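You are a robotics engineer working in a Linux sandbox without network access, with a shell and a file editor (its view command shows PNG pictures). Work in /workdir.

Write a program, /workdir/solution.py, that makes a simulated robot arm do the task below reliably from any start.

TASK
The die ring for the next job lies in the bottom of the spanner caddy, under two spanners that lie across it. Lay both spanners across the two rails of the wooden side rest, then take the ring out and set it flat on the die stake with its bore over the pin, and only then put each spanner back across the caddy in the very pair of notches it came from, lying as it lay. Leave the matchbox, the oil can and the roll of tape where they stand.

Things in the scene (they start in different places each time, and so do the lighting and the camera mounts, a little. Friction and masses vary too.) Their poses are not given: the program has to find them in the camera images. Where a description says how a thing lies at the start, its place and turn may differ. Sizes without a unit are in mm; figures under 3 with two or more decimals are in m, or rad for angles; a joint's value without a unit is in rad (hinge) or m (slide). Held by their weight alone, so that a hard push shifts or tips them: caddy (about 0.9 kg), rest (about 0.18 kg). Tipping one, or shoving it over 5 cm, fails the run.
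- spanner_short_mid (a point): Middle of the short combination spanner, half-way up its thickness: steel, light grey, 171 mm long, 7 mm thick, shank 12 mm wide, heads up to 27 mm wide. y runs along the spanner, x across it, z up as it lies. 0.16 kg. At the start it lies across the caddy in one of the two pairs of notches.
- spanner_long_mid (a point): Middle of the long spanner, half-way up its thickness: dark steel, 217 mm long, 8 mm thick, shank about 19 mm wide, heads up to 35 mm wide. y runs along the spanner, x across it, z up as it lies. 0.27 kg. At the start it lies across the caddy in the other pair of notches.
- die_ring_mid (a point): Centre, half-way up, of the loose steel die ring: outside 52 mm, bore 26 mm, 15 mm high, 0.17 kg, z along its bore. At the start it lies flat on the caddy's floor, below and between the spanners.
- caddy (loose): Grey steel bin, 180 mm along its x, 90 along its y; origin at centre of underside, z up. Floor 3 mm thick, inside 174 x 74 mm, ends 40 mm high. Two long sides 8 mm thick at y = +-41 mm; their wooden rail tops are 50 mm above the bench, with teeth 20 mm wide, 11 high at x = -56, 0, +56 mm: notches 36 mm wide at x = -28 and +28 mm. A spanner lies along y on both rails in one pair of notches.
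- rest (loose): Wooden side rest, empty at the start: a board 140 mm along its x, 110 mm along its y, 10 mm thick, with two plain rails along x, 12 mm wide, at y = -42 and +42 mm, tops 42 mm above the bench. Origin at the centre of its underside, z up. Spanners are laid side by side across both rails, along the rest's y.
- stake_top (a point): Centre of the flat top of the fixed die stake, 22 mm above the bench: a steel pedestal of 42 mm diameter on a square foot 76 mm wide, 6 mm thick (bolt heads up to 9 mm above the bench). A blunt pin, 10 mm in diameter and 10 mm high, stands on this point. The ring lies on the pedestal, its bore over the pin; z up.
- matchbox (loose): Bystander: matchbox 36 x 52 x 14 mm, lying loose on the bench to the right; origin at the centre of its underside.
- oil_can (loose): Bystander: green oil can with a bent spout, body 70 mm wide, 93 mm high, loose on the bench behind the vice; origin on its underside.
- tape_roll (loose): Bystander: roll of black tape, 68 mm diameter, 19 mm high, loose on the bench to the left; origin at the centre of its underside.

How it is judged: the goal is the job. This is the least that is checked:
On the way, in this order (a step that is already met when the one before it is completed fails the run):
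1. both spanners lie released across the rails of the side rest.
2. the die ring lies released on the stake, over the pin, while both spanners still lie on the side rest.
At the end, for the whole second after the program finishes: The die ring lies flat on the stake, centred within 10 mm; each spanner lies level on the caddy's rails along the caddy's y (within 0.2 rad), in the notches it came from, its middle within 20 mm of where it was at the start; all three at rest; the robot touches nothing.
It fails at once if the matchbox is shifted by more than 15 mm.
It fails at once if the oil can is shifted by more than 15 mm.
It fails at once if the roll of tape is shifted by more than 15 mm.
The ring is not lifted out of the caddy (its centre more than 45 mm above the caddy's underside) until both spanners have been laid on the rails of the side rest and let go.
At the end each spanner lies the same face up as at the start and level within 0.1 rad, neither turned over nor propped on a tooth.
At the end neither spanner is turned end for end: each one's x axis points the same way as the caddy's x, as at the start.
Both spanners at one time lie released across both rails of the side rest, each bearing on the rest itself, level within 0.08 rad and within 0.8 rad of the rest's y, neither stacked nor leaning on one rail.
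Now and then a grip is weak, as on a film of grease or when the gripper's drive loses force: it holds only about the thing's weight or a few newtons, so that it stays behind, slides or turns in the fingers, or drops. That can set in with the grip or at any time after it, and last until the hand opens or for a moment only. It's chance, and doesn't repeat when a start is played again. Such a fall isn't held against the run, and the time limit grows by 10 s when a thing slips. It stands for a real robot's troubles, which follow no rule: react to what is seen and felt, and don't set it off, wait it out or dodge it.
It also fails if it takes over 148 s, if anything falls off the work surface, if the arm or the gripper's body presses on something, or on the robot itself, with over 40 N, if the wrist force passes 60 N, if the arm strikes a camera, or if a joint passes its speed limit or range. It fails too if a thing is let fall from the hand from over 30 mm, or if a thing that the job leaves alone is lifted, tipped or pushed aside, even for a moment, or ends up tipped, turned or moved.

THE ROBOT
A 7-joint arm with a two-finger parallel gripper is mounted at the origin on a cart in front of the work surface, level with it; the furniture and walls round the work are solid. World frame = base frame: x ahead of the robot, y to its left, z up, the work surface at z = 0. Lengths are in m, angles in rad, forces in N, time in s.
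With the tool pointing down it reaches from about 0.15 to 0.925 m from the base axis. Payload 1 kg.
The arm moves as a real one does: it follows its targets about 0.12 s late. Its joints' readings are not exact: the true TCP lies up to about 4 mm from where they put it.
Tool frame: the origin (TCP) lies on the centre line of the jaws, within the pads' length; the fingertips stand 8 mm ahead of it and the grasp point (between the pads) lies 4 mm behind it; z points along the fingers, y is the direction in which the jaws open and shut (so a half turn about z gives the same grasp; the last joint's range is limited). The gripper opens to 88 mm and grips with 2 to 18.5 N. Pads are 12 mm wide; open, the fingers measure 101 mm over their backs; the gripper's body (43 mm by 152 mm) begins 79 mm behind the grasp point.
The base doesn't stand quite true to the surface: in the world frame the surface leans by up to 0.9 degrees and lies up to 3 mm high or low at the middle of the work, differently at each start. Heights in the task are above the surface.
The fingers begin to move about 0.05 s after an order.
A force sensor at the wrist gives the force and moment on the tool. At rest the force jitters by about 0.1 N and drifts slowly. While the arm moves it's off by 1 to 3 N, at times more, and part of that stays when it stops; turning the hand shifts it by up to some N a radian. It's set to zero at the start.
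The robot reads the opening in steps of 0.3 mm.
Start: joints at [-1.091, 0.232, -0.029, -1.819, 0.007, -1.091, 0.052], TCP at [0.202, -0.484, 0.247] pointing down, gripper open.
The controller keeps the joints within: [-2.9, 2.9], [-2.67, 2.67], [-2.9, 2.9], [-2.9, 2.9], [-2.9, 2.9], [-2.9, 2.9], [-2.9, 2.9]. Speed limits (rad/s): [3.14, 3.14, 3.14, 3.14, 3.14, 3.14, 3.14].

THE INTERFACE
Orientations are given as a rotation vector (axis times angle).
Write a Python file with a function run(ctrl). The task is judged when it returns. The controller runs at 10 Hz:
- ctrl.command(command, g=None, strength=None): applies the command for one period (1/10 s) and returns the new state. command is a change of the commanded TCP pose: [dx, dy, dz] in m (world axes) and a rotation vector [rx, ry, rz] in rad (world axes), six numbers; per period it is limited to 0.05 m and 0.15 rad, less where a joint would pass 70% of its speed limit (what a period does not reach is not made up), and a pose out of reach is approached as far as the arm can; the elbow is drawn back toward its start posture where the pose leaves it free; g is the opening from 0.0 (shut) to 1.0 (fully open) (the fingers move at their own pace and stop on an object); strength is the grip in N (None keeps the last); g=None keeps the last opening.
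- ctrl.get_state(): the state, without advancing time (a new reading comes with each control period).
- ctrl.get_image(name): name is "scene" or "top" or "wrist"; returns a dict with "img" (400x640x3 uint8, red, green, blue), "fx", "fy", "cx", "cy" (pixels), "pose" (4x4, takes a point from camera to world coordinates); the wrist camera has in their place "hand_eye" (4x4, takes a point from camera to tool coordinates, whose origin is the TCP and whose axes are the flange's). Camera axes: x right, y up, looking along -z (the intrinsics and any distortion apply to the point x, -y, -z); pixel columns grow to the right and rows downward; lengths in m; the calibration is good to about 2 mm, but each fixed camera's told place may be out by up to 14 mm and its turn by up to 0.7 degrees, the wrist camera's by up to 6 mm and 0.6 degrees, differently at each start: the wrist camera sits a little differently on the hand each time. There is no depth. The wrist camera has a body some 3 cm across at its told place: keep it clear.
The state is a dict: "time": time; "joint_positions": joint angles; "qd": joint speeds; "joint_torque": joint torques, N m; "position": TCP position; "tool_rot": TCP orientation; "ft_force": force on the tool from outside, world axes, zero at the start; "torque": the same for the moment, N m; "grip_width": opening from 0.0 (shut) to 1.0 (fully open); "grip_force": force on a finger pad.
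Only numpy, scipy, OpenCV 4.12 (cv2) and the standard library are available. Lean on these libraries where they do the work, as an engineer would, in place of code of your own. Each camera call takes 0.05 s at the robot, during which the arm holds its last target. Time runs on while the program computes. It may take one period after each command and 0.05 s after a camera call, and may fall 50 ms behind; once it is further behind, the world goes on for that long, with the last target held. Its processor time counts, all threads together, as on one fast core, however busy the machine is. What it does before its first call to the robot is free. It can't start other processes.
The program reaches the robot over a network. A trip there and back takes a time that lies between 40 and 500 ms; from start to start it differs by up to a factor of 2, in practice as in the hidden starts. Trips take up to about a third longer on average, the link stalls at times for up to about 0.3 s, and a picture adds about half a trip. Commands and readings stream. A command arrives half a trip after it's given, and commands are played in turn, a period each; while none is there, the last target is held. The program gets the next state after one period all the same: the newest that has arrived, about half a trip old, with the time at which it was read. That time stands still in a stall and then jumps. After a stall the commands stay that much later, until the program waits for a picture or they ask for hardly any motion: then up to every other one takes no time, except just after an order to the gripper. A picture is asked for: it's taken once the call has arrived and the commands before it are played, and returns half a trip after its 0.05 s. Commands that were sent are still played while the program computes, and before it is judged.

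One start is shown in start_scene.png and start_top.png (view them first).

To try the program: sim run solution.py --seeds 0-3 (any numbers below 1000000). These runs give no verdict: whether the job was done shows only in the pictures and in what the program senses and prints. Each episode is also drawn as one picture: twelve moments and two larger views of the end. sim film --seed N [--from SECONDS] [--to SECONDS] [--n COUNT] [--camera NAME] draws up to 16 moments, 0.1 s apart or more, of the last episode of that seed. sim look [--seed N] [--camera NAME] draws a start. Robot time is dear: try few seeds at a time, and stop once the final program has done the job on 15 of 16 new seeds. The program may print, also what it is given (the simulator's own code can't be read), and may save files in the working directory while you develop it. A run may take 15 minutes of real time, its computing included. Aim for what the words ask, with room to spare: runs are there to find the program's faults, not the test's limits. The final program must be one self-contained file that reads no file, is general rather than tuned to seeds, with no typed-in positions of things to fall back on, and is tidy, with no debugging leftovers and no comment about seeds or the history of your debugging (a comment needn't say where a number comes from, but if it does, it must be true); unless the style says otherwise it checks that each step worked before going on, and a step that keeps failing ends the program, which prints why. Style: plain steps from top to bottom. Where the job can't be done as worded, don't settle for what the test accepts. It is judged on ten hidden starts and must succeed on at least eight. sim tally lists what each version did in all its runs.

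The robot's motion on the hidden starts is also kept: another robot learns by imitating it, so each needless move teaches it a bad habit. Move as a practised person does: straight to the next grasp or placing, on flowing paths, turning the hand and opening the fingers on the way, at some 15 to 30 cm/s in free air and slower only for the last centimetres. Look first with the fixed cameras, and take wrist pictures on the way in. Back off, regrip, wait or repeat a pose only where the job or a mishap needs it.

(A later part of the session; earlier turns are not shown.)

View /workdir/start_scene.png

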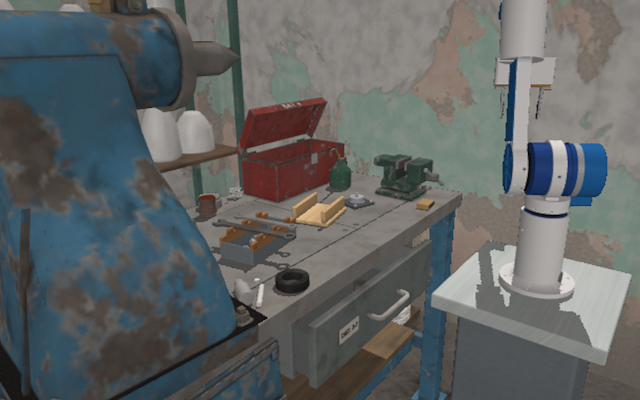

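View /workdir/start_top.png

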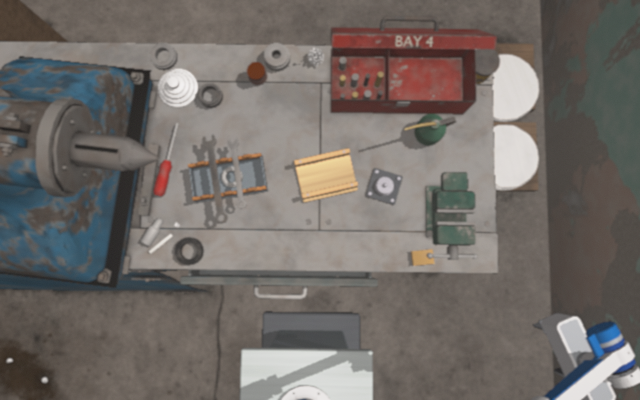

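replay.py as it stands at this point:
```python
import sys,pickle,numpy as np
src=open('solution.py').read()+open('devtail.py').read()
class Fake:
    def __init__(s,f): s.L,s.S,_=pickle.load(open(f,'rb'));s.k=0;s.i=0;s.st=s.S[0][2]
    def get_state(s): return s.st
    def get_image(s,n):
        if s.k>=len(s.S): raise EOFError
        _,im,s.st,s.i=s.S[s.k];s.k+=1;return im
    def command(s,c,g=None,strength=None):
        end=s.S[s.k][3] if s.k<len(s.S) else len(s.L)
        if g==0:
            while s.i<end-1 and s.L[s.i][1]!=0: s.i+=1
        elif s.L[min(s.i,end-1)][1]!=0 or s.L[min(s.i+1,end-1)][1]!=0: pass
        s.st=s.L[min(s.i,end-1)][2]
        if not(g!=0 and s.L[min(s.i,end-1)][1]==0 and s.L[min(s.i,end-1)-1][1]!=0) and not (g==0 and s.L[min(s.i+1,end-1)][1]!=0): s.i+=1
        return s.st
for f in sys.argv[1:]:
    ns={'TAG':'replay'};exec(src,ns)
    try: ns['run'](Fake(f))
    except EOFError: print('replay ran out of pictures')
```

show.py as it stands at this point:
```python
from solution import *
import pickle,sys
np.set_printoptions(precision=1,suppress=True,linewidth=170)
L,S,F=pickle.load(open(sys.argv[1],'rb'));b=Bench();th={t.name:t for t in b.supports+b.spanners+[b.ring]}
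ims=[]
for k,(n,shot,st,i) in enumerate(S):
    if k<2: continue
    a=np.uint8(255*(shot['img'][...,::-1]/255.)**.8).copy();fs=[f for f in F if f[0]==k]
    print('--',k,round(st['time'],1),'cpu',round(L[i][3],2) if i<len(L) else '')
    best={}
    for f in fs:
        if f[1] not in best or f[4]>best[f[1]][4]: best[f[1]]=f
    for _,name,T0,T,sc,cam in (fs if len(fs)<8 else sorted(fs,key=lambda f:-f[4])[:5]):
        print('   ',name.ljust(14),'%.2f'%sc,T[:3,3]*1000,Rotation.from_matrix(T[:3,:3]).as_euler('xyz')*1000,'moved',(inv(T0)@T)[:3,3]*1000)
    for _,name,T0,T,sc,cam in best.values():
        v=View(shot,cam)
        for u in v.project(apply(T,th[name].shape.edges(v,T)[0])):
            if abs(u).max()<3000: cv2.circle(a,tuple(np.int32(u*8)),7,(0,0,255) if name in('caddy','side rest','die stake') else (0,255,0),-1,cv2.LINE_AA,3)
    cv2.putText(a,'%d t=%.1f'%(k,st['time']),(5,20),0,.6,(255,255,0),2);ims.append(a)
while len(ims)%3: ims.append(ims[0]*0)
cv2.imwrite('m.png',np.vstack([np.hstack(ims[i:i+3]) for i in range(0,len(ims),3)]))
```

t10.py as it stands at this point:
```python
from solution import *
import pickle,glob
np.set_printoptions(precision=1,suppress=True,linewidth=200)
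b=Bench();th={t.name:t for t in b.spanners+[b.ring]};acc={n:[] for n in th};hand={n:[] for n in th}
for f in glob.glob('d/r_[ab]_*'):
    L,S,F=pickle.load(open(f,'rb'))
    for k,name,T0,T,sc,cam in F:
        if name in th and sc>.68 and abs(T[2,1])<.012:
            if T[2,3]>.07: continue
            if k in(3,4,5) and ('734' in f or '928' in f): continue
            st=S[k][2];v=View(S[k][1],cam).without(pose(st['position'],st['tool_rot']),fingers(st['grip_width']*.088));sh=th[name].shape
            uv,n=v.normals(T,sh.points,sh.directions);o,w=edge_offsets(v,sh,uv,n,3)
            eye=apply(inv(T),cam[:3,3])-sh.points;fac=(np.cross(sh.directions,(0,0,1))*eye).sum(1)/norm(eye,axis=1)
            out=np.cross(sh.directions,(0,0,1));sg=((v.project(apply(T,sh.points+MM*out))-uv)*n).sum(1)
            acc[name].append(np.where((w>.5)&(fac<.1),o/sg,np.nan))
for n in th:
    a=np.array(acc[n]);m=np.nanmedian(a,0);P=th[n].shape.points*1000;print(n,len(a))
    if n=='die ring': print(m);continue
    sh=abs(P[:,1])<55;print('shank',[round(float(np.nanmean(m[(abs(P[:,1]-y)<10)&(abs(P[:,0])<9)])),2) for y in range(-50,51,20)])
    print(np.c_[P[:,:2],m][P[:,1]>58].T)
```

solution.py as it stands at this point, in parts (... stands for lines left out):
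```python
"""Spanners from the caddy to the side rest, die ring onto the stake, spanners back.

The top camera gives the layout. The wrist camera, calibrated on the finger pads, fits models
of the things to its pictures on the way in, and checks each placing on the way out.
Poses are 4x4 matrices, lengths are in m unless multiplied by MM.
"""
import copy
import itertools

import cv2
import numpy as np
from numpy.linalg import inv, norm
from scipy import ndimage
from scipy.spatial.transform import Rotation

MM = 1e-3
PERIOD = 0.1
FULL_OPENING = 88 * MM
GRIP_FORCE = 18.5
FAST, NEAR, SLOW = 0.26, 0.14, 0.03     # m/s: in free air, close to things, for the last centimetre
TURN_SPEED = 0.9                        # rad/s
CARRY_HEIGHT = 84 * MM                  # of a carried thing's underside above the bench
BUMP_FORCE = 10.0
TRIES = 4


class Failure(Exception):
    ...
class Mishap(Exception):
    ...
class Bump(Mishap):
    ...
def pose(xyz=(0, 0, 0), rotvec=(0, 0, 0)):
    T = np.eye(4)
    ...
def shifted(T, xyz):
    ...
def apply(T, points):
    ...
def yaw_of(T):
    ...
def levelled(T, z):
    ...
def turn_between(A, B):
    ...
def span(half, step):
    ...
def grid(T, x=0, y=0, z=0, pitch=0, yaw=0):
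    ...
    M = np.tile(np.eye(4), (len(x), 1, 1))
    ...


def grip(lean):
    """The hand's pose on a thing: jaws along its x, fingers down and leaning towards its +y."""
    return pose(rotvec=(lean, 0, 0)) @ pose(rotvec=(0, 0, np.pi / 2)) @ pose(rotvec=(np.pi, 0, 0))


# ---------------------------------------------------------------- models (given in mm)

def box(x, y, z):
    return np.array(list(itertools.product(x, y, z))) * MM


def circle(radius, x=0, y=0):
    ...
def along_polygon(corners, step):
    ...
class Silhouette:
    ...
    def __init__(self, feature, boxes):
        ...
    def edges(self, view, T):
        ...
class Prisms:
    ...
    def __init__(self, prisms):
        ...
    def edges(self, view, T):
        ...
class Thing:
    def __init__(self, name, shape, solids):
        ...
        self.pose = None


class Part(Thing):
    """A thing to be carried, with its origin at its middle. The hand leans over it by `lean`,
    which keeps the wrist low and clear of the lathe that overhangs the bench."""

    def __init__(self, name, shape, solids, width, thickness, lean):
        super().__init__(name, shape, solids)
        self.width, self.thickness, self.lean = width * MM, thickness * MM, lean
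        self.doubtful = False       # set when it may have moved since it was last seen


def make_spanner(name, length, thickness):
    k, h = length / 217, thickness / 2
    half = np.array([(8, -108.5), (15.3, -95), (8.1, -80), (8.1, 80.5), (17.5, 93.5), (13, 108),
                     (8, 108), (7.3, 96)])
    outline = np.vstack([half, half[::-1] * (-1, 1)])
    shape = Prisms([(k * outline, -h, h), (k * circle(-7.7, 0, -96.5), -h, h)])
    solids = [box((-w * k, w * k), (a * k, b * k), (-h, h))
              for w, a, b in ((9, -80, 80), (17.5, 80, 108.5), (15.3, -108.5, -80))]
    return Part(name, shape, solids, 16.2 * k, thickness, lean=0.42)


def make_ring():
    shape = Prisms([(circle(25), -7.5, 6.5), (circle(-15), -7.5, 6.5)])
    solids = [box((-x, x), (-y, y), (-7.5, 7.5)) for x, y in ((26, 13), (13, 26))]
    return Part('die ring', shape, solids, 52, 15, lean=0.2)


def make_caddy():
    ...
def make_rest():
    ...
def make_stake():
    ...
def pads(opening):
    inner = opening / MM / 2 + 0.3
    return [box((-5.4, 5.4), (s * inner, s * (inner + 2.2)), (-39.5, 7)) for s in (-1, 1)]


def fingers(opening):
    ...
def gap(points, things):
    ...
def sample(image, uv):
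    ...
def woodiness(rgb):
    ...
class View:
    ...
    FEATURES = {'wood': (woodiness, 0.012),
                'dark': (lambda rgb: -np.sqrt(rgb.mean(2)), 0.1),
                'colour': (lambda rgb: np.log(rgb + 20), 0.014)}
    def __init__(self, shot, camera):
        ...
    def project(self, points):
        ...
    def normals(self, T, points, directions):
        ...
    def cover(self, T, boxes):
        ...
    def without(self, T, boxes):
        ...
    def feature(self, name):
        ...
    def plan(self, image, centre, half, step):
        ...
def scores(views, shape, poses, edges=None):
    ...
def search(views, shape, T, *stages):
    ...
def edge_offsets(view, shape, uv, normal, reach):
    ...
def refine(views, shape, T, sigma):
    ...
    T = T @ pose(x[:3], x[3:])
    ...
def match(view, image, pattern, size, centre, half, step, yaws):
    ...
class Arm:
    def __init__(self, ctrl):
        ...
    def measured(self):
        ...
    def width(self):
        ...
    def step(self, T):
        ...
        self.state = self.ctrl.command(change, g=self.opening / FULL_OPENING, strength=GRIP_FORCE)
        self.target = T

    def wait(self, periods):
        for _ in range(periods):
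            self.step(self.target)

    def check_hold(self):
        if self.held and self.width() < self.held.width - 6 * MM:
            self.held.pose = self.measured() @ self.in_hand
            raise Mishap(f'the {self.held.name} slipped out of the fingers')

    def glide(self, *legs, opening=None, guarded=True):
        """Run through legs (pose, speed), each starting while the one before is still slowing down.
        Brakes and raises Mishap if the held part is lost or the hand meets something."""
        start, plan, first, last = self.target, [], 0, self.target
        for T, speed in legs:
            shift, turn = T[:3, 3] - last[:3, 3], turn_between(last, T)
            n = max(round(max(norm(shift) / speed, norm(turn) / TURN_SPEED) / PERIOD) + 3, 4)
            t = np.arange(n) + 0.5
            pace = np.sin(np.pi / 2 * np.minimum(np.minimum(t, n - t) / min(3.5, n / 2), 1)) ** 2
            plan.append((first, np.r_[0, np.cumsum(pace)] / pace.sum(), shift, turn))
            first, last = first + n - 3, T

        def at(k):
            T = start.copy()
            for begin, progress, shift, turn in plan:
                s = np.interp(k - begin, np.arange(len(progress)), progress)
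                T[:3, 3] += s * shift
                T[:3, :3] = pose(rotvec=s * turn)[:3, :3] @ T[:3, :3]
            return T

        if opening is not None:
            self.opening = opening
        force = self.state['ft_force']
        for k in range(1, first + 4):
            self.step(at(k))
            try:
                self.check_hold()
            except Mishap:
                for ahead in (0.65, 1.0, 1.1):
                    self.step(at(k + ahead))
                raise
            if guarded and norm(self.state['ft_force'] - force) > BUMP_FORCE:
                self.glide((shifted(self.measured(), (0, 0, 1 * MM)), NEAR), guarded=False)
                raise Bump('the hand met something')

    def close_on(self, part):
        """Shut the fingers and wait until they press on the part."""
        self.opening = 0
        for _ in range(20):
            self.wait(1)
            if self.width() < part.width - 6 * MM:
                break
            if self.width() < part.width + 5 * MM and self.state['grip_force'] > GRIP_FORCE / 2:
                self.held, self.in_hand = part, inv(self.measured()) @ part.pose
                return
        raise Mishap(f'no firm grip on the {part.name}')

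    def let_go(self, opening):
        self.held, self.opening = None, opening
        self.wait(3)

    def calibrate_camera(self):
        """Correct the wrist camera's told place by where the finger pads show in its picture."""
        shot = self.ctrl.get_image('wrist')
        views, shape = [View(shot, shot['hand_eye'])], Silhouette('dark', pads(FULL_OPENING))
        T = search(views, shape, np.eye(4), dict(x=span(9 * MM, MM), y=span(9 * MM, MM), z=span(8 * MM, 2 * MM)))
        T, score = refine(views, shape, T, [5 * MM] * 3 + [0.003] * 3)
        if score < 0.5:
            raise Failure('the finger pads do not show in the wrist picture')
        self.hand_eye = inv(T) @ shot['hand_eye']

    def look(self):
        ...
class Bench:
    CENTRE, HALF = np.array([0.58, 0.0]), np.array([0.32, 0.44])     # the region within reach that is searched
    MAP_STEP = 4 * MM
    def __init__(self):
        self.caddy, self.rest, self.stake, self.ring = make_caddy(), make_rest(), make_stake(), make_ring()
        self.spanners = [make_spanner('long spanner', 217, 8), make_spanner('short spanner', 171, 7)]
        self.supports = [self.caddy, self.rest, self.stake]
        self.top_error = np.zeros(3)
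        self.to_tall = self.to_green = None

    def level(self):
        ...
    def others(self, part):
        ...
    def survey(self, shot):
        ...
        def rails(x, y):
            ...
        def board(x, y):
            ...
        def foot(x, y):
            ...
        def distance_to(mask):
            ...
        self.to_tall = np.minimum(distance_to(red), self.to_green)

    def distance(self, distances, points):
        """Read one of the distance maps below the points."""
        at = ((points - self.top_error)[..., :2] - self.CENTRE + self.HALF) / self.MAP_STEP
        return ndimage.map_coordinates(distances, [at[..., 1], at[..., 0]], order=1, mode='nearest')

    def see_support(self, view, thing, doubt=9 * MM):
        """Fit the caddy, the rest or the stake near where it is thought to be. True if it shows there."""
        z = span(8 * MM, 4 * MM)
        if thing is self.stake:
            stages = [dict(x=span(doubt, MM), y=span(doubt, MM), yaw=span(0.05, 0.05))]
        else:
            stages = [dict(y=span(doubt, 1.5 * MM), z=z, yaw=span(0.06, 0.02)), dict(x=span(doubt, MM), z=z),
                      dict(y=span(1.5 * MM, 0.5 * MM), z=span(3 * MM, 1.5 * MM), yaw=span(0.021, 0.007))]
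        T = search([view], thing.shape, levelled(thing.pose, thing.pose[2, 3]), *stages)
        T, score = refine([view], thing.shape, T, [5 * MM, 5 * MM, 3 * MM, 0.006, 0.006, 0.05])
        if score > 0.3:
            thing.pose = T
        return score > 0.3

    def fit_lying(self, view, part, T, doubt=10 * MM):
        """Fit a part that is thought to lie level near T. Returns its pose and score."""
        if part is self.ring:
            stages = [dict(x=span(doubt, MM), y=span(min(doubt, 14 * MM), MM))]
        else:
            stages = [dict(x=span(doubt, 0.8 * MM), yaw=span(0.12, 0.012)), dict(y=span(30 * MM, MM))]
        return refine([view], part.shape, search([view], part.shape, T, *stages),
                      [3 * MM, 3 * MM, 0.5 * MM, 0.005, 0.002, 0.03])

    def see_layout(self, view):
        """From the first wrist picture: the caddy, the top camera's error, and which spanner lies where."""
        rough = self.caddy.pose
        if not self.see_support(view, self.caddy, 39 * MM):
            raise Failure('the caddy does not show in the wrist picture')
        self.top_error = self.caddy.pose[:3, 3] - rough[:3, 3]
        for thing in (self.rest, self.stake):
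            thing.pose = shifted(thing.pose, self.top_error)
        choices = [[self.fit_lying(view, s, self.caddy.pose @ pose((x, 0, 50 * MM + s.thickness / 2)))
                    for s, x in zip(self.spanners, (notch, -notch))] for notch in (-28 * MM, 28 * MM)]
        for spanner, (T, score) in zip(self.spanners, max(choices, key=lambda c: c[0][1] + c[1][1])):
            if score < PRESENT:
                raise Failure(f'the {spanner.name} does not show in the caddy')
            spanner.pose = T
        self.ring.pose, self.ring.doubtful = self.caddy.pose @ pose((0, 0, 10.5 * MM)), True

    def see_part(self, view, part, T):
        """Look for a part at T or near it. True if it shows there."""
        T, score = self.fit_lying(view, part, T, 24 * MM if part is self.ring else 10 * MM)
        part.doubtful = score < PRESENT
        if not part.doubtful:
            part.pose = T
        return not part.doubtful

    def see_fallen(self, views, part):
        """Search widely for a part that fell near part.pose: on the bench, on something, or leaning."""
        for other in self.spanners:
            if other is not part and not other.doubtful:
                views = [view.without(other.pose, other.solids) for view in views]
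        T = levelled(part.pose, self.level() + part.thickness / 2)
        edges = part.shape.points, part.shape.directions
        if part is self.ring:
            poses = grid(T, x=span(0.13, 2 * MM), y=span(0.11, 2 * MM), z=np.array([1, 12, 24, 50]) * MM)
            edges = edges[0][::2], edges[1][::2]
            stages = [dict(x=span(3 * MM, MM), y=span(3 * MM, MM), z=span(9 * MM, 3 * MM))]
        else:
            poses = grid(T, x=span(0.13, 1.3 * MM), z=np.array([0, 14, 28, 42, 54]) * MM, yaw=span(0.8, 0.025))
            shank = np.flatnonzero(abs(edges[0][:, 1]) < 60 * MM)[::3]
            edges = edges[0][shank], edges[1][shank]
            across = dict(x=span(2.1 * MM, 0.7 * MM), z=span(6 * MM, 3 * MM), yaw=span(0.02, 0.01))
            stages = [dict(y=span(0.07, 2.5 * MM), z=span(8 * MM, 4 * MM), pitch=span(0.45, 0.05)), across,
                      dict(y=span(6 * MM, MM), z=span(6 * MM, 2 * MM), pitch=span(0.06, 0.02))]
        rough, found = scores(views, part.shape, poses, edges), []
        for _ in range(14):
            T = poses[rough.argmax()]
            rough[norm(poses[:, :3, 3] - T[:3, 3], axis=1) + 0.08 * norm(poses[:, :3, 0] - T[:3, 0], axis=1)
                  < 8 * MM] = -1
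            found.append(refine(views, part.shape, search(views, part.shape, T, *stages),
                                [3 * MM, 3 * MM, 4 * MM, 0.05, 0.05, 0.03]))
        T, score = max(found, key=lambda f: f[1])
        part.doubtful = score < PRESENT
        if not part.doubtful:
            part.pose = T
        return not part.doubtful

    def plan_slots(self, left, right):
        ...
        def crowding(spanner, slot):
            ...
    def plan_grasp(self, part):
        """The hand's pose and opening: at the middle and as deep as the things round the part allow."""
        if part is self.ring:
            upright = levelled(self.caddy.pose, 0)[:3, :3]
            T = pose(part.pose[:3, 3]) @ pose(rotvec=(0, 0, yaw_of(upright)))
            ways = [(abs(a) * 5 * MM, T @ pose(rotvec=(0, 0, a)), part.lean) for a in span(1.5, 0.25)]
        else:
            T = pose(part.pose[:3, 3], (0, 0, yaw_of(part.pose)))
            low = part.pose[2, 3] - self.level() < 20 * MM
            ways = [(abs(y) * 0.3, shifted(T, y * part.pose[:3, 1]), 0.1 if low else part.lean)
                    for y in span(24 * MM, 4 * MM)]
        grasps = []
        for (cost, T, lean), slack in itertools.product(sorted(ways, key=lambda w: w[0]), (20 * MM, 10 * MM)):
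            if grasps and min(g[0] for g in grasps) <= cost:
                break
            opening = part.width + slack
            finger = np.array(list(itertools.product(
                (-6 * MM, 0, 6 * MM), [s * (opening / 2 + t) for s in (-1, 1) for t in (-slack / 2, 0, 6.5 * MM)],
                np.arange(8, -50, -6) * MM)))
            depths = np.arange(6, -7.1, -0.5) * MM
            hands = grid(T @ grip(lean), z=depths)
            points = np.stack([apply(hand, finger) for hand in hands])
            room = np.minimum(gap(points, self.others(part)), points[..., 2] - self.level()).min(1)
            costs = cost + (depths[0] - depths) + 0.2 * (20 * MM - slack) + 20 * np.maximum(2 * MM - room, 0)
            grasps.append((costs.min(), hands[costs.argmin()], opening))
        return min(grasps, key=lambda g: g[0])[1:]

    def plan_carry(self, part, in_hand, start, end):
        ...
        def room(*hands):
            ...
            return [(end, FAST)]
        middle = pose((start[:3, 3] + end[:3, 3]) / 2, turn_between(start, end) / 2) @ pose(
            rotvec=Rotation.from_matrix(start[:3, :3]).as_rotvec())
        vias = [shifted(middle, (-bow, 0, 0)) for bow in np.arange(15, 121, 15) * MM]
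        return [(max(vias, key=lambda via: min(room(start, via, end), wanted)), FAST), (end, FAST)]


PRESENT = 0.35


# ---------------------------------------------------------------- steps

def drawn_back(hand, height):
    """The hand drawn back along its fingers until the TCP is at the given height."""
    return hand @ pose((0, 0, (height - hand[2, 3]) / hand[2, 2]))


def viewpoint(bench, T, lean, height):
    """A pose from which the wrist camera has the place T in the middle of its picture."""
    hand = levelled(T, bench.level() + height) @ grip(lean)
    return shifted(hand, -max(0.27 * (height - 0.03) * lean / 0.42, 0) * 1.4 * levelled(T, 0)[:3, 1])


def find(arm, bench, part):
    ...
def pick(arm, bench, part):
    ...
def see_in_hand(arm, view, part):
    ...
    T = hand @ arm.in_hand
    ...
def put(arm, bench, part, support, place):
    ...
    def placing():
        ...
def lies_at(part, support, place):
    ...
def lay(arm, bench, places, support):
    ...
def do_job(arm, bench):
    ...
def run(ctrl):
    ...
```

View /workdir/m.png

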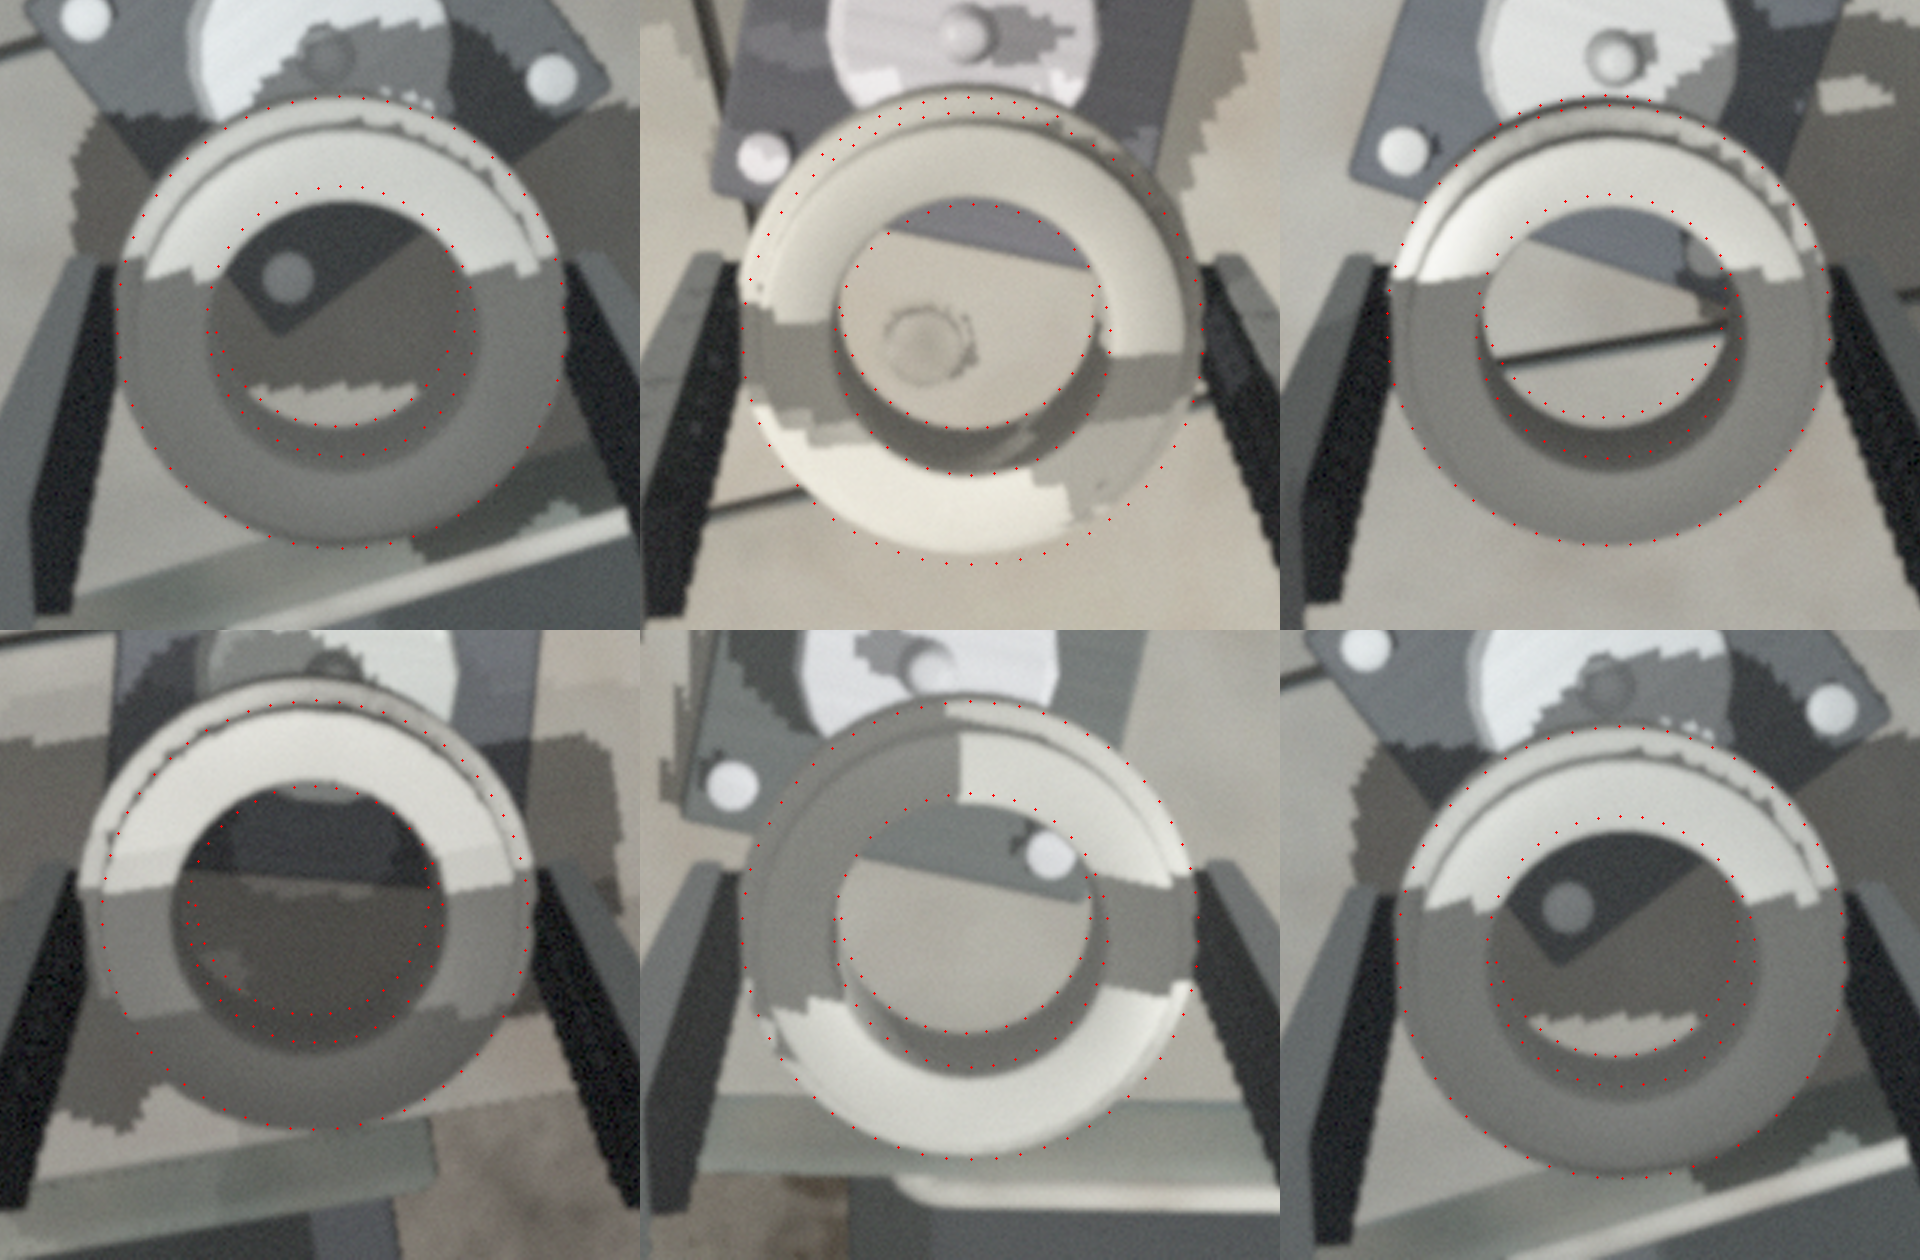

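```bash
cd /workdir; cat > t12.py <<'E'
from solution import *
import pickle,glob
D=[]
for f in sorted(glob.glob('d/r_[ab]_*')):
    L,S,F=pickle.load(open(f,'rb'))
    for k,x in {x[0]:x for x in F if x[1]=='die ring'}.items():
        st=S[k][2];D.append((View(S[k][1],x[5]).without(pose(st['position'],st['tool_rot']),fingers(st['grip_width']*.088)),x[2]))
def mk(p): return Prisms([(circle(p[0]),7,7),(circle(p[1]),p[2],p[2]),(circle(-p[3]),p[4],7)])
def ev(p,pr=0):
    sh=mk(p);o=[]
    for v,T in D:
        T=search([v],sh,T,dict(x=span(.003,.0005),y=span(.004,.0005)));R,s=refine([v],sh,T,[.002,.002,.001,.005,.005,.001]);o.append(s)
        if pr: print(round(s,2),((inv(T)@R)[:3,3]*1000).round(1))
    return np.mean(o)
p=np.array([22.5,26,0,15,-7.])
for it in range(2):
    for i,st in enumerate((.3,.3,1,.2,1)):
        c=[p+np.eye(5)[i]*st*k for k in range(-3,4)];e=[ev(x) for x in c];p=c[int(np.argmax(e))];print(p,np.round(e,3))
ev(p,1)
E
python3 t12.py
```

```text
[22.5 26.   0.  15.  -7. ] [0.773 0.822 0.838 0.84  0.83  0.806 0.787]
[22.5 26.3  0.  15.  -7. ] [0.732 0.772 0.823 0.84  0.841 0.833 0.824]
[22.5 26.3  1.  15.  -7. ] [0.799 0.819 0.835 0.841 0.843 0.842 0.835]
[22.5 26.3  1.  15.2 -7. ] [0.807 0.828 0.838 0.843 0.847 0.846 0.843]
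[22.5 26.3  1.  15.2 -6. ] [0.84  0.844 0.846 0.847 0.847 0.847 0.843]
[22.5 26.3  1.  15.2 -6. ] [0.766 0.816 0.84  0.847 0.837 0.806 0.787]
[22.5 26.   1.  15.2 -6. ] [0.799 0.836 0.849 0.847 0.837 0.823 0.798]
[22.5 26.   2.  15.2 -6. ] [0.801 0.816 0.837 0.849 0.854 0.853 0.848]
[22.5 26.   2.  15.2 -6. ] [0.837 0.843 0.85  0.854 0.852 0.849 0.843]
[22.5 26.   2.  15.2 -6. ] [0.849 0.851 0.853 0.854 0.853 0.85  0.841]
0.81 [ 0.2 -0.2 -0.4]
0.86 [-0.2 -0.1 -0.5]
0.95 [0.1 0.  0.9]
0.84 [-0.1  0.1  0.5]
0.78 [0.2 0.6 0.8]
0.84 [-0.   0.1  1.2]
0.83 [-0.1  0.1 -0. ]
0.86 [-0.1  0.3  0. ]
0.88 [-0.  -0.3  0.6]
0.87 [-0.1 -0.2 -0.2]
0.76 [-0.2  0.5  0.8]
0.95 [0.1 0.1 0.9]
0.85 [-0.  -0.2  0.2]
0.86 [0.  0.1 0.3]
0.86 [ 0.4 -0.1  0.9]
```

```bash
cd /workdir; cat > t13.py <<'E'
from solution import *
import pickle,glob
np.set_printoptions(precision=1,suppress=True,linewidth=200)
b=Bench();th={t.name:t for t in b.spanners}
for f in sorted(glob.glob('d/r_[ab]_*')):
    L,S,F=pickle.load(open(f,'rb'))
    for k,x in {x[0]:x for x in F if x[1] in th and x[3][2,3]>.065}.items():
        st=S[k][2];v=View(S[k][1],x[5]).without(pose(st['position'],st['tool_rot']),fingers(st['grip_width']*.088));T=x[2];sh=th[x[1]].shape
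        o=[]
        for start in (T,[y for y in F if y[0]==k][0][2]):
            R=start
            for _ in range(3): R,s=refine([v],sh,R,[.002,.005,.008,.1,.01,.02])
            M=inv(T)@R;o+=[M[:3,3]*1000,round(M[2,1],3),round(s,2)]
        print(f[-11:-4],k,x[1][:5],round(x[4],2),*o)
E
python3 t13.py
```

```text
047_243 3 short 0.72 [-0.5 -0.4 -3.2] 0.035 0.72 [-0.5 -0.4 -4.5] 0.062 0.72
047_243 5 long  0.79 [-0.3  0.3 -1.2] -0.006 0.74 [-0.1 -3.3 -3.6] 0.058 0.82
047_243 10 long  0.82 [-0.2 -3.2 -0.3] 0.042 0.83 [-0.2 -3.3 -0.4] 0.044 0.82
047_243 12 short 0.76 [-0.7 -0.3  0.9] 0.006 0.74 [-0.6 -0.5  0. ] 0.025 0.75
734_184 3 long  0.85 [ 0.3 -0.9 -3. ] 0.061 0.84 [ 0.3 -0.9 -3. ] 0.061 0.84
734_184 5 long  0.62 [ 0.1 -1.1 -2.3] 0.024 0.64 [ 2.1 -3.1 -8.7] 0.174 0.77
734_184 7 short 0.73 [ 1.1 -1.8 -3.3] 0.081 0.74 [ 1.2 -1.6 -6.5] 0.133 0.75
734_184 12 short 0.75 [ 0.3 -0.8 -5.6] 0.095 0.77 [ 0.4 -0.4 -8.3] 0.135 0.77
734_184 14 long  0.78 [-0.6  0.3 -1.3] 0.028 0.75 [-0.6  0.2 -1.3] 0.027 0.75
838_464 3 short 0.72 [ 0.2 -0.9 -1.5] 0.036 0.7 [ 0.2 -0.6 -0.3] 0.007 0.73
838_464 5 long  0.83 [ 1.4 -2.2 -5.1] 0.078 0.84 [ 1.4 -2.1 -5.3] 0.08 0.84
838_464 10 long  0.72 [ 0.7 -3.2  2.7] 0.011 0.79 [ 0.6 -4.5  2.1] 0.034 0.81
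838_464 12 short 0.7 [-0.2 -0.3  3. ] 0.004 0.69 [ 0.1 -0.5 -2.1] 0.083 0.72
840_324 3 long  0.82 [-0.1 -1.3  0.9] 0.01 0.81 [-0.1 -1.3  0.8] 0.011 0.81
840_324 5 short 0.73 [-0.6  0.2 -3.3] 0.044 0.71 [ -0.2  -1.2 -10.4] 0.223 0.76
840_324 10 short 0.73 [ 0.7  0.1 -0. ] 0.012 0.73 [ 0.3  1.8 -9. ] 0.085 0.73
840_324 12 long  0.77 [ 0.9 -2.4 -1.5] 0.049 0.75 [ 0.9 -2.4 -1.6] 0.05 0.75
928_054 3 long  0.84 [ 0.6 -0.9 -6.2] 0.06 0.84 [ 0.6 -0.9 -6.4] 0.062 0.84
928_054 5 long  0.75 [  0.7   4.1 -10.6] 0.034 0.84 [  0.7   4.1 -10.8] 0.037 0.84
928_054 7 short 0.74 [-0.1  0.6 -5.6] 0.059 0.77 [-0.1  0.6 -6. ] 0.066 0.77
928_054 12 short 0.77 [-0.1  0.1 -0.6] 0.023 0.77 [-0.1  0.1 -1. ] 0.028 0.77
928_054 14 long  0.83 [ 0.8 -2.1 -1.1] 0.033 0.85 [ 0.8 -2.2 -1.5] 0.039 0.84
```

```bash
cd /workdir; python3 - <<'E'
s=open('solution.py').read()
def rep(a,b):
    global s
    assert s.count(a)==1,(s.count(a),a); s=s.replace(a,b)
def between(a,b,new):
    global s
    i=s.index(a);j=s.index(b,i) if b else len(s); s=s[:i]+new+s[j:]
rep("FAST, NEAR, SLOW = 0.26, 0.14, 0.03     # m/s: in free air, close to things, for the last centimetre","FAST, NEAR, SLOW = 0.26, 0.14, 0.05     # m/s: in free air, close to things, for the last centimetre")
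rep("TRIES = 4\n","SLACK = 20 * MM                         # by how much the open fingers are wider than the part\nLIKELY, SURE = 0.4, 0.56                # scores of a model's fit to a picture\nTRIES = 4\n")
rep("\n\nPRESENT = 0.35\n","")
rep("def make_spanner(name, length, thickness):","def make_spanner(name, length, width, thickness):")
rep("16.2 * k, thickness","width, thickness")
rep("'long spanner', 217, 8), make_spanner('short spanner', 171, 7)","'long spanner', 217, 18, 8), make_spanner('short spanner', 171, 12, 7)")
rep("Prisms([(circle(25), -7.5, 6.5), (circle(-15), -7.5, 6.5)])","Prisms([(circle(22.5), 7, 7), (circle(26), 2, 2), (circle(-15.2), -6, 7)])")
rep("(-39.5, 7))","(-41.2, 5.3))")
rep("""# ---------------------------------------------------------------- models""","""def slip_of(T):
    \"\"\"What jaws that shut along x leave free of the pose T: a shift in y and z, and a turn about x.\"\"\"
    return pose((0, T[1, 3], T[2, 3]), (np.arctan2(-T[1, 2], T[2, 2]), 0, 0))


# ---------------------------------------------------------------- models""")
between("    def check_hold(self):","    def glide(",'''    def check_hold(self):
        part = self.held
        if part and self.width() < part.width - 6 * MM:
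            self.held, lost_at = None, self.measured() @ self.in_hand
            if norm(lost_at[:2, 3] - part.pose[:2, 3]) > 30 * MM:       # otherwise it has stayed behind
                part.pose = lost_at
            raise Mishap(f'the {part.name} slipped out of the fingers')

''')
rep("""            if guarded and norm(self.state['ft_force'] - force) > BUMP_FORCE:""","""            if guarded and min(norm(self.state['ft_force'] - force), norm(self.state['ft_force'])) > BUMP_FORCE:""")
between("    def close_on(self, part):","    def calibrate_camera",'''    def close_on(self, part):
        """Shut the fingers on the part. False if they reach it but do not press."""
        self.opening, touching = 0, set()
        for _ in range(25):
            self.wait(1)
            if self.width() < part.width - 6 * MM:
                break
            if self.width() < part.width + 4 * MM:
                if self.state['grip_force'] > GRIP_FORCE / 2:
                    jaws = self.measured() @ inv(grip(0))
                    self.held, self.in_hand = part, inv(grip(0)) @ slip_of(inv(jaws) @ part.pose)
                    return True
                touching.add(self.state['time'])
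                if len(touching) > 2:
                    return False
        raise Mishap(f'the fingers missed the {part.name}')

    def let_go(self, opening):
        self.held, self.opening = None, opening
        self.wait(3)

''')
between("    def see_support(","    def fit_lying",'''    def see_support(self, view, thing, doubt=9 * MM):
        """Fit the caddy, the rest or the stake near where it is thought to be. True if it shows there."""
        if thing is self.stake:
            stages = [dict(x=span(doubt, MM), y=span(doubt, MM)), dict(yaw=span(0.1, 0.02))]
        else:
            stages = [dict(y=span(doubt, 1.2 * MM), yaw=span(0.06, 0.02)), dict(x=span(doubt, MM)),
                      dict(y=span(MM, 0.5 * MM), yaw=span(0.014, 0.007))]
        # The height shows only in the thing's apparent size, so each height gets a search of its own.
        poses = np.array([search([view], thing.shape, levelled(thing.pose, thing.pose[2, 3] + z), *stages)
                          for z in span(9 * MM, 3 * MM)])
        T, score = refine([view], thing.shape, poses[scores([view], thing.shape, poses).argmax()],
                          [5 * MM, 5 * MM, 3 * MM, 0.006, 0.006, 0.05])
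        if score > LIKELY:
            thing.pose = T
        return score > LIKELY

''')
rep("""            if score < PRESENT:
                raise Failure(f'the {spanner""","""            if score < LIKELY:
                raise Failure(f'the {spanner""")
rep("""        part.doubtful = score < PRESENT
        if not part.doubtful:
            part.pose = T
        return not part.doubtful

    def see_fallen""","""        return part.seen(T, score > SURE)

    def see_fallen""")
rep("""        part.doubtful = score < PRESENT
        if not part.doubtful:
            part.pose = T
        return not part.doubtful
""","""        return part.seen(T, score > LIKELY)
""")
rep("""last seen

""","""last seen

    def seen(self, T, good):
        self.doubtful = not good
        if good:
            self.pose = T
        return good

""")
rep("""            stages = [dict(x=span(3 * MM, MM), y=span(3 * MM, MM), z=span(9 * MM, 3 * MM))]
""","""            stages = [dict(x=span(3 * MM, MM), y=span(3 * MM, MM), z=span(9 * MM, 3 * MM)),
                      dict(x=span(MM, MM), y=span(MM, MM), pitch=span(0.45, 0.15), yaw=span(1.2, 0.4))]
""")
between("            upright = levelled(","        else:\n            T = pose(part.pose[:3, 3], (0","""            turns = {a: pose(part.pose[:3, 3], (0, 0, yaw_of(self.caddy.pose) + a)) for a in span(1.5, 0.25)}
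            ways = [((5 * abs(a) + 30 * abs(T[:3, 0] @ part.pose[:3, 2])) * MM, T, part.lean)
                    for a, T in turns.items()]
""")
rep("(20 * MM, 10 * MM)):","(SLACK, SLACK / 2)):")
rep("0.2 * (20 * MM - slack) + 20 * np.maximum(2 * MM - room, 0)","0.2 * (SLACK - slack) + 20 * np.maximum(2.5 * MM - room, 0)")
between("def viewpoint(",None,'''def viewpoint(arm, bench, T, lean, height):
    """A pose at the given height from which the wrist camera has the place T in the middle of its picture."""
    hand = levelled(T, bench.level() + height) @ grip(lean)
    camera = hand @ arm.hand_eye
    aimed_at = apply(camera, (0, 0, (min(T[2, 3], bench.level() + 50 * MM) - camera[2, 3]) / camera[2, 2]))
    return shifted(hand, (*(T[:2, 3] - aimed_at[:2]), 0))


def rise(arm, bench):
    """The leg that brings the fingers clear of everything, if they are not clear already."""
    clear = bench.level() + CARRY_HEIGHT
    return [(drawn_back(arm.target, clear), NEAR)] if arm.target[2, 3] < clear - 10 * MM else []


def find(arm, bench, part):
    """Look for a part where it was last known to be and, failing that, all round from two sides."""
    height = 0.095 if part is bench.ring and part.pose[2, 3] < bench.level() + 20 * MM else 0.15
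    arm.glide(*rise(arm, bench), (viewpoint(arm, bench, part.pose, part.lean, height), FAST))
    view = arm.look()
    for thing in bench.others(part):
        if norm(thing.pose[:2, 3] - part.pose[:2, 3]) < 0.1:
            if thing in bench.supports:
                bench.see_support(view, thing)
            elif thing in bench.spanners:
                bench.see_part(view, thing, thing.pose)
    if part.pose[2, 3] < bench.level() + 65 * MM and bench.see_part(view, part, part.pose):
        return
    aside = viewpoint(arm, bench, levelled(part.pose, bench.level()), bench.spanners[0].lean, 0.17)
    arm.glide((shifted(aside, (0, -np.copysign(0.05, aside[1, 3]), 0)), FAST), opening=FULL_OPENING)
    if not bench.see_fallen([view, arm.look()], part):
        raise Failure(f'the {part.name} is nowhere to be seen')


def pick(arm, bench, part):
    hand, opening = bench.plan_grasp(part)
    part.doubtful = True
    arm.glide((drawn_back(hand, bench.level() + CARRY_HEIGHT), FAST), (hand, NEAR), opening=opening)
    for _ in range(2):
        if arm.close_on(part):
            return
        print(f'the grip on the {part.name} feels weak')
        arm.let_go(opening)
        arm.wait(3)
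    raise Mishap(f'no firm grip on the {part.name}')


def see_in_hand(arm, view, part):
    """Update the part's pose in the hand if it has slid or turned in the fingers."""
    T = arm.measured() @ arm.in_hand
    best = search([view], part.shape, T, dict(x=span(2 * MM, MM), z=np.arange(-16, 3) * MM, pitch=span(0.4, 0.04)),
                  dict(y=span(8 * MM, MM), z=span(2 * MM, MM), pitch=span(0.04, 0.01)))
    best, score = refine([view], part.shape, best, [2 * MM, 2 * MM, 3 * MM, 0.05, 0.01, 0.02])
    slip = slip_of(inv(T) @ best)
    probe = np.array([0, 0.7 * part.shape.points[:, 1].max(), 0])       # the camera sees this point best
    if score > SURE and abs(apply(slip, probe) - probe).max() > 5 * MM:
        print(f'the {part.name} has slid {-slip[2, 3] / MM:.0f} mm and turned {slip[2, 1]:.2f} rad in the fingers')
        arm.in_hand = arm.in_hand @ slip


def put(arm, bench, part, support, place):
    """Carry the held part to its place on the support and set it down. Returns a picture from the way out."""
    def hand_at_place():
        T = support.pose @ place
        if part is bench.ring:      # it is round, so the hand need not turn
            T = pose(T[:3, 3], (0, 0, yaw_of(arm.target @ arm.in_hand)))
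        return T @ inv(arm.in_hand)

    held = arm.target @ arm.in_hand
    hand = levelled(held, held[2, 3]) @ inv(arm.in_hand)
    height = hand[2, 3] + max(bench.level() + CARRY_HEIGHT + part.thickness / 2 - held[2, 3], 0)
    lifted, above = drawn_back(hand, height), drawn_back(hand_at_place(), height)
    if part is bench.ring:          # a little short, so that the ring leaves the stake in view
        above = shifted(above, -15 * MM * held[:3, 1])
    arm.glide((lifted, NEAR), *bench.plan_carry(part, arm.in_hand, lifted, above))

    view = arm.look()
    see_in_hand(arm, view, part)
    view = view.without(arm.measured() @ arm.in_hand, part.solids)
    if not (bench.see_support(view, support, 12 * MM) or bench.see_support(view, support, 40 * MM)):
        print(f'the {support.name} does not show well; going by where it was seen before')
    hand = shifted(hand_at_place(), (0, 0, -0.5 * MM))
    try:
        arm.glide((shifted(hand, (0, 0, 16 * MM)), NEAR), (hand, SLOW))
        arm.wait(1)
    except Bump:
        print(f'the {part.name} touched down early')
    arm.let_go(part.width + SLACK)
    part.pose = support.pose @ place
    arm.glide((drawn_back(arm.target, bench.level() + CARRY_HEIGHT + 10 * MM), NEAR))
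    return arm.look()


def lies_at(bench, part, support, place):
    """Whether the part was last seen lying level at its place on the support."""
    error = inv(support.pose @ place) @ part.pose
    if part.doubtful or abs(error[2, 3]) > 4 * MM or norm(error[2, :2]) > 0.05:
        return False
    if part is bench.ring:
        return norm(error[:2, 3]) < 6 * MM
    return abs(error[0, 3]) < 6 * MM and abs(error[1, 3]) < 10 * MM and abs(yaw_of(error)) < 0.08


def arrange(arm, bench, goals):
    """Work through the goals (part, support, place) in order until each part is seen lying at its place."""
    tries = Counter()
    while waiting := [goal for goal in goals if not lies_at(bench, *goal)]:
        part, support, place = next((goal for goal in waiting if goal[0] is arm.held), waiting[0])
        try:
            if part.doubtful and not arm.held:
                tries[part] += 1
                if tries[part] > TRIES:
                    raise Failure(f'the {part.name} is not on the {support.name} after {TRIES} searches')
                find(arm, bench, part)
                continue
            tries[part, support] += 1
            if tries[part, support] > TRIES:
                raise Failure(f'the {part.name} is not on the {support.name} after {TRIES} tries')
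            if not arm.held:
                pick(arm, bench, part)
            view = put(arm, bench, part, support, place)
            bench.see_support(view, support)
            for goal in goals:
                if goal[1] is support and (goal[0] is part or not any(goal is g for g in waiting)):
                    bench.see_part(view, goal[0], support.pose @ goal[2])
        except Mishap as mishap:
            print(f'{arm.state["time"]:.1f} s: {mishap}')
            if arm.held:
                arm.glide((shifted(arm.target, (0, 0, 25 * MM)), NEAR), guarded=False)
            else:
                arm.let_go(part.width + SLACK)


def do_job(arm, bench):
    caddy, rest, stake = bench.supports

    # Get the layout from above, and the details on the way in to the caddy.
    bench.survey(arm.ctrl.get_image('top'))
    arm.calibrate_camera()
    rails = shifted(caddy.pose, (0, 0, 50 * MM))
    arm.glide((viewpoint(arm, bench, rails, bench.spanners[0].lean, 0.15), FAST))
    bench.see_layout(arm.look())
    homes = {s: levelled(inv(caddy.pose) @ s.pose, 50 * MM + s.thickness / 2) for s in bench.spanners}
    slots = bench.plan_slots(*sorted(bench.spanners, key=lambda s: homes[s][0, 3]))

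    # The spanner nearer the rest goes out first and comes back last, so neither passes over the other.
    order = sorted(bench.spanners, key=lambda s: norm(s.pose[:2, 3] - rest.pose[:2, 3]))
    spanners_out = [(s, rest, slots[s]) for s in order]
    ring_on_stake = [(bench.ring, stake, pose((0, 0, 22 * MM + bench.ring.thickness / 2)))]
    spanners_back = [(s, caddy, homes[s]) for s in reversed(order)]

    arrange(arm, bench, spanners_out)
    print(f'{arm.state["time"]:.1f} s: both spanners lie on the rest')
    arrange(arm, bench, spanners_out + ring_on_stake)
    print(f'{arm.state["time"]:.1f} s: the ring lies on the stake')
    arrange(arm, bench, ring_on_stake + spanners_back)
    print(f'{arm.state["time"]:.1f} s: both spanners are back in their notches')
    for part, support, place in ring_on_stake + spanners_back:
        print(f'  {part.name}: {norm((inv(support.pose @ place) @ part.pose)[:2, 3]) / MM:.1f} mm from its place')


def run(ctrl):
    try:
        do_job(Arm(ctrl), Bench())
    except (Failure, Mishap) as reason:
        print(f'stopped: {reason}')
''')
rep("import itertools\n","import itertools\nfrom collections import Counter\n")
rep("""    arm.glide(*rise(arm, bench), (viewpoint(arm, bench, part.pose, part.lean, height), FAST))
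""","""    arm.glide(*rise(arm, bench), (viewpoint(arm, bench, part.pose, part.lean, height), FAST),
              opening=part.width + SLACK if height < 0.1 else FULL_OPENING)
""")
open('solution.py','w').write(s)
E
for f in d/r_a_047_243.pkl d/r_b_840_324.pkl d/r_b_838_464.pkl; do python3 replay.py $f; done; for k in 734_184 928_054; do python3 replay.py d/r_b_$k.pkl; python3 show.py d/r_replay_$k.pkl | head -13; done; python3 show.py d/r_replay_840_324.pkl
```

```text
17.0 s: the fingers missed the short spanner
stopped: the short spanner is nowhere to be seen
/workdir/d/r_replay_047_243.pkl
15.3 s: both spanners lie on the rest
the die ring has slid 5 mm and turned -0.27 rad in the fingers
22.6 s: the ring lies on the stake
35.4 s: both spanners are back in their notches
  die ring: 4.4 mm from its place
  short spanner: 1.0 mm from its place
  long spanner: 0.8 mm from its place
/workdir/d/r_replay_840_324.pkl
14.8 s: both spanners lie on the rest
22.2 s: the ring lies on the stake
34.1 s: both spanners are back in their notches
  die ring: 0.7 mm from its place
  long spanner: 1.0 mm from its place
  short spanner: 1.2 mm from its place
/workdir/d/r_replay_838_464.pkl
the long spanner touched down early
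12.5 s: the fingers missed the short spanner
stopped: the short spanner is nowhere to be seen
/workdir/d/r_replay_734_184.pkl
-- 2 4.0 cpu 0.28
    caddy          0.68 [605.9 181.5  -0.1] [   -0.3    -0.  -1819.1] moved [-0.1 -0.4 -0.1]
    long spanner   0.40 [591.9 214.6  53.9] [   -0.4    -0.1 -1822.5] moved [ 0.1  0.3 -0. ]
    short spanner  0.47 [618.6 148.7  53.3] [   -0.5    -0.  -1857.3] moved [-0.  -0.6 -0. ]
    long spanner   0.68 [600.6 153.8  53.9] [    0.3    -0.1 -1855.4] moved [-0.7  1.7  0.1]
    short spanner  0.80 [612.2 210.3  53.4] [    0.     -0.1 -1816.1] moved [-0.6  0.  -0. ]
-- 3 7.8 cpu 0.1
    long spanner   0.85 [ 595.4 -175.5   85.8] [   30.      0.8 -1887.2] moved [ 0.2 -1.   0.4]
    side rest      0.62 [ 626.4 -180.9    2.3] [    1.1    -0.7 -1757.7] moved [-0.4 -0.  -0.6]
-- 4 10.4 cpu 0.06
    side rest      0.58 [ 626.1 -179.9    2.8] [    1.6    -0.9 -1756.5] moved [-0.   0.   0.5]
    long spanner   0.78 [ 627.1 -185.6   48.8] [    1.8    -0.7 -1907.2] moved [-0.2 -0.2 -0.1]
-- 5 12.7 cpu 0.09
10.7 s: the fingers missed the short spanner
stopped: the short spanner is nowhere to be seen
/workdir/d/r_replay_928_054.pkl
-- 2 2.9 cpu 0.26
    caddy          0.68 [ 532.7 -153.7    2. ] [    6.2     1.4 -1565.6] moved [-0.3  0.2 -1. ]
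    long spanner   0.78 [ 533.5 -127.6   56. ] [    5.9     1.5 -1568.3] moved [ 0.2  0.3 -0.1]
    short spanner  0.78 [ 537.  -183.2   55.4] [    6.1     1.2 -1535.3] moved [ 0.   0.6 -0. ]
    long spanner   0.29 [ 557.9 -192.4   56.1] [    6.      2.  -1659.4] moved [-0.5  0.5 -0. ]
    short spanner  0.58 [ 516.5 -126.3   55.5] [    6.3     1.5 -1566.3] moved [-0.4  0.3  0.1]
-- 3 6.6 cpu 0.09
    long spanner   0.84 [549.1 203.   83. ] [   67.3    -2.6 -1415.6] moved [ 0.  -0.8  1. ]
    side rest      0.64 [565.7 195.8  -3.1] [    3.5    -0.7 -1288.1] moved [-0.1  0.   1. ]
-- 4 8.8 cpu 0.06
    side rest      0.62 [565.3 195.9  -2.9] [    5.2    -0.3 -1288.2] moved [-0.1  0.1  0.1]
    long spanner   0.83 [568.2 207.1  43.1] [    5.5     0.7 -1473. ] moved [ 0.1 -0.1 -0. ]
-- 5 10.9 cpu 0.09
-- 2 3.2 cpu 0.37
    caddy          0.67 [603.4 -45.1   0.2] [    4.2     0.3 -1742.1] moved [-0.1  0.1  0.2]
    long spanner   0.76 [606.7 -16.4  54.2] [    4.5     0.4 -1766.4] moved [-0.  -0.4  0.1]
    short spanner  0.72 [598.1 -73.8  53.6] [    4.      0.1 -1700.6] moved [ 0.4 -0.1 -0.1]
    long spanner   0.34 [576.4 -69.9  54.1] [    4.4     0.3 -1737.9] moved [-0.1 -0.2  0. ]
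    short spanner  0.52 [586.7 -12.7  53.6] [    4.3     0.2 -1735.8] moved [-0.3  0.2 -0. ]
-- 3 6.5 cpu 0.11
    long spanner   0.84 [560.3 231.4  86.3] [   38.2    -0.1 -1367.1] moved [-0.2 -0.3  0.6]
    side rest      0.63 [580.7 228.1   2.2] [    0.6     3.7 -1385.3] moved [-0.3  0.3 -1. ]
-- 4 8.8 cpu 0.08
    side rest      0.61 [580.  228.9   2.2] [    1.1     0.1 -1388.4] moved [0.1 0.  0. ]
    long spanner   0.79 [580.4 234.9  48.3] [    1.6     0.1 -1381.2] moved [ 0.3 -0.5  0.1]
-- 5 13.0 cpu 0.1
    short spanner  0.70 [569.3 186.6  80.4] [  129.6    -0.1 -1387.2] moved [0.1 0.3 0.6]
    side rest      0.61 [580.9 229.    2.8] [    3.3     1.2 -1386.7] moved [ 0.1 -0.3  0.6]
-- 6 15.3 cpu 0.09
    side rest      0.59 [580.7 229.2   2.4] [    2.7     2.7 -1384.6] moved [-0.2  0.3 -0.4]
    long spanner   0.85 [580.6 235.5  48.5] [    3.4     2.6 -1381.1] moved [-0.2  0.3  0. ]
    short spanner  0.77 [588.6 191.5  47.8] [    2.9     2.7 -1386.3] moved [ 0.2  1.  -0. ]
-- 7 16.9 cpu 0.24
    caddy          0.74 [603.7 -43.6  -0.6] [    7.7     2.1 -1739.3] moved [-0.5  0.5 -0.8]
    die ring       0.87 [600.9 -48.6  10.6] [    3.8     0.3 -1742.1] moved [-0.1  0.1 -0.1]
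-- 8 20.2 cpu 0.1
    die ring       0.59 [ 407.7 -157.1   85. ] [ -276.6     2.1 -1738.9] moved [-0.1  0.1 -1. ]
    die stake      0.89 [ 428.5 -167.    -4.7] [   1.3   -1.2 -247. ] moved [-0.4  0.5  4.1]
-- 9 22.6 cpu 0.08
    die stake      0.86 [ 428.5 -166.9   -3.1] [   0.7   -0.  -250.6] moved [-0.   0.   1.6]
    die ring       0.95 [ 431.5 -163.8   26.8] [   0.7   -0.  -250.6] moved [ 0.2 -0.2  0.4]
-- 10 26.9 cpu 0.12
    short spanner  0.74 [580.5 -70.4  85.4] [   89.1    -0.3 -1696.4] moved [ 0.   0.  -0.1]
    caddy          0.68 [604.  -49.1   0.2] [    2.1     0.4 -1760.7] moved [-0.6 -0.3  0.8]
-- 11 29.1 cpu 0.09
    caddy          0.64 [603.9 -49.6   0.8] [    0.8    -0.2 -1753.4] moved [-0.5  0.   0.5]
    short spanner  0.76 [598.  -78.9  54.2] [    0.8    -0.2 -1720.7] moved [-0.1 -0.4 -0.1]
-- 12 33.2 cpu 0.1
    long spanner   0.74 [590.6 -17.8  86.6] [   50.2    -4.8 -1771.3] moved [ 0.2 -0.8  0.6]
    caddy          0.60 [603.9 -48.8  -0.2] [    2.4     1.3 -1754.5] moved [-0.8  0.3 -0.9]
-- 13 35.4 cpu 
    caddy          0.58 [603.1 -49.3  -0.2] [    0.9    -0.  -1762.2] moved [-0.4 -0.2  0. ]
    short spanner  0.78 [597.4 -78.9  53.3] [    0.8    -0.1 -1723.1] moved [ 0.2  0.1 -0.1]
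    long spanner   0.76 [606.4 -20.8  53.9] [    1.6    -0.  -1782.3] moved [0.3 0.3 0. ]
```

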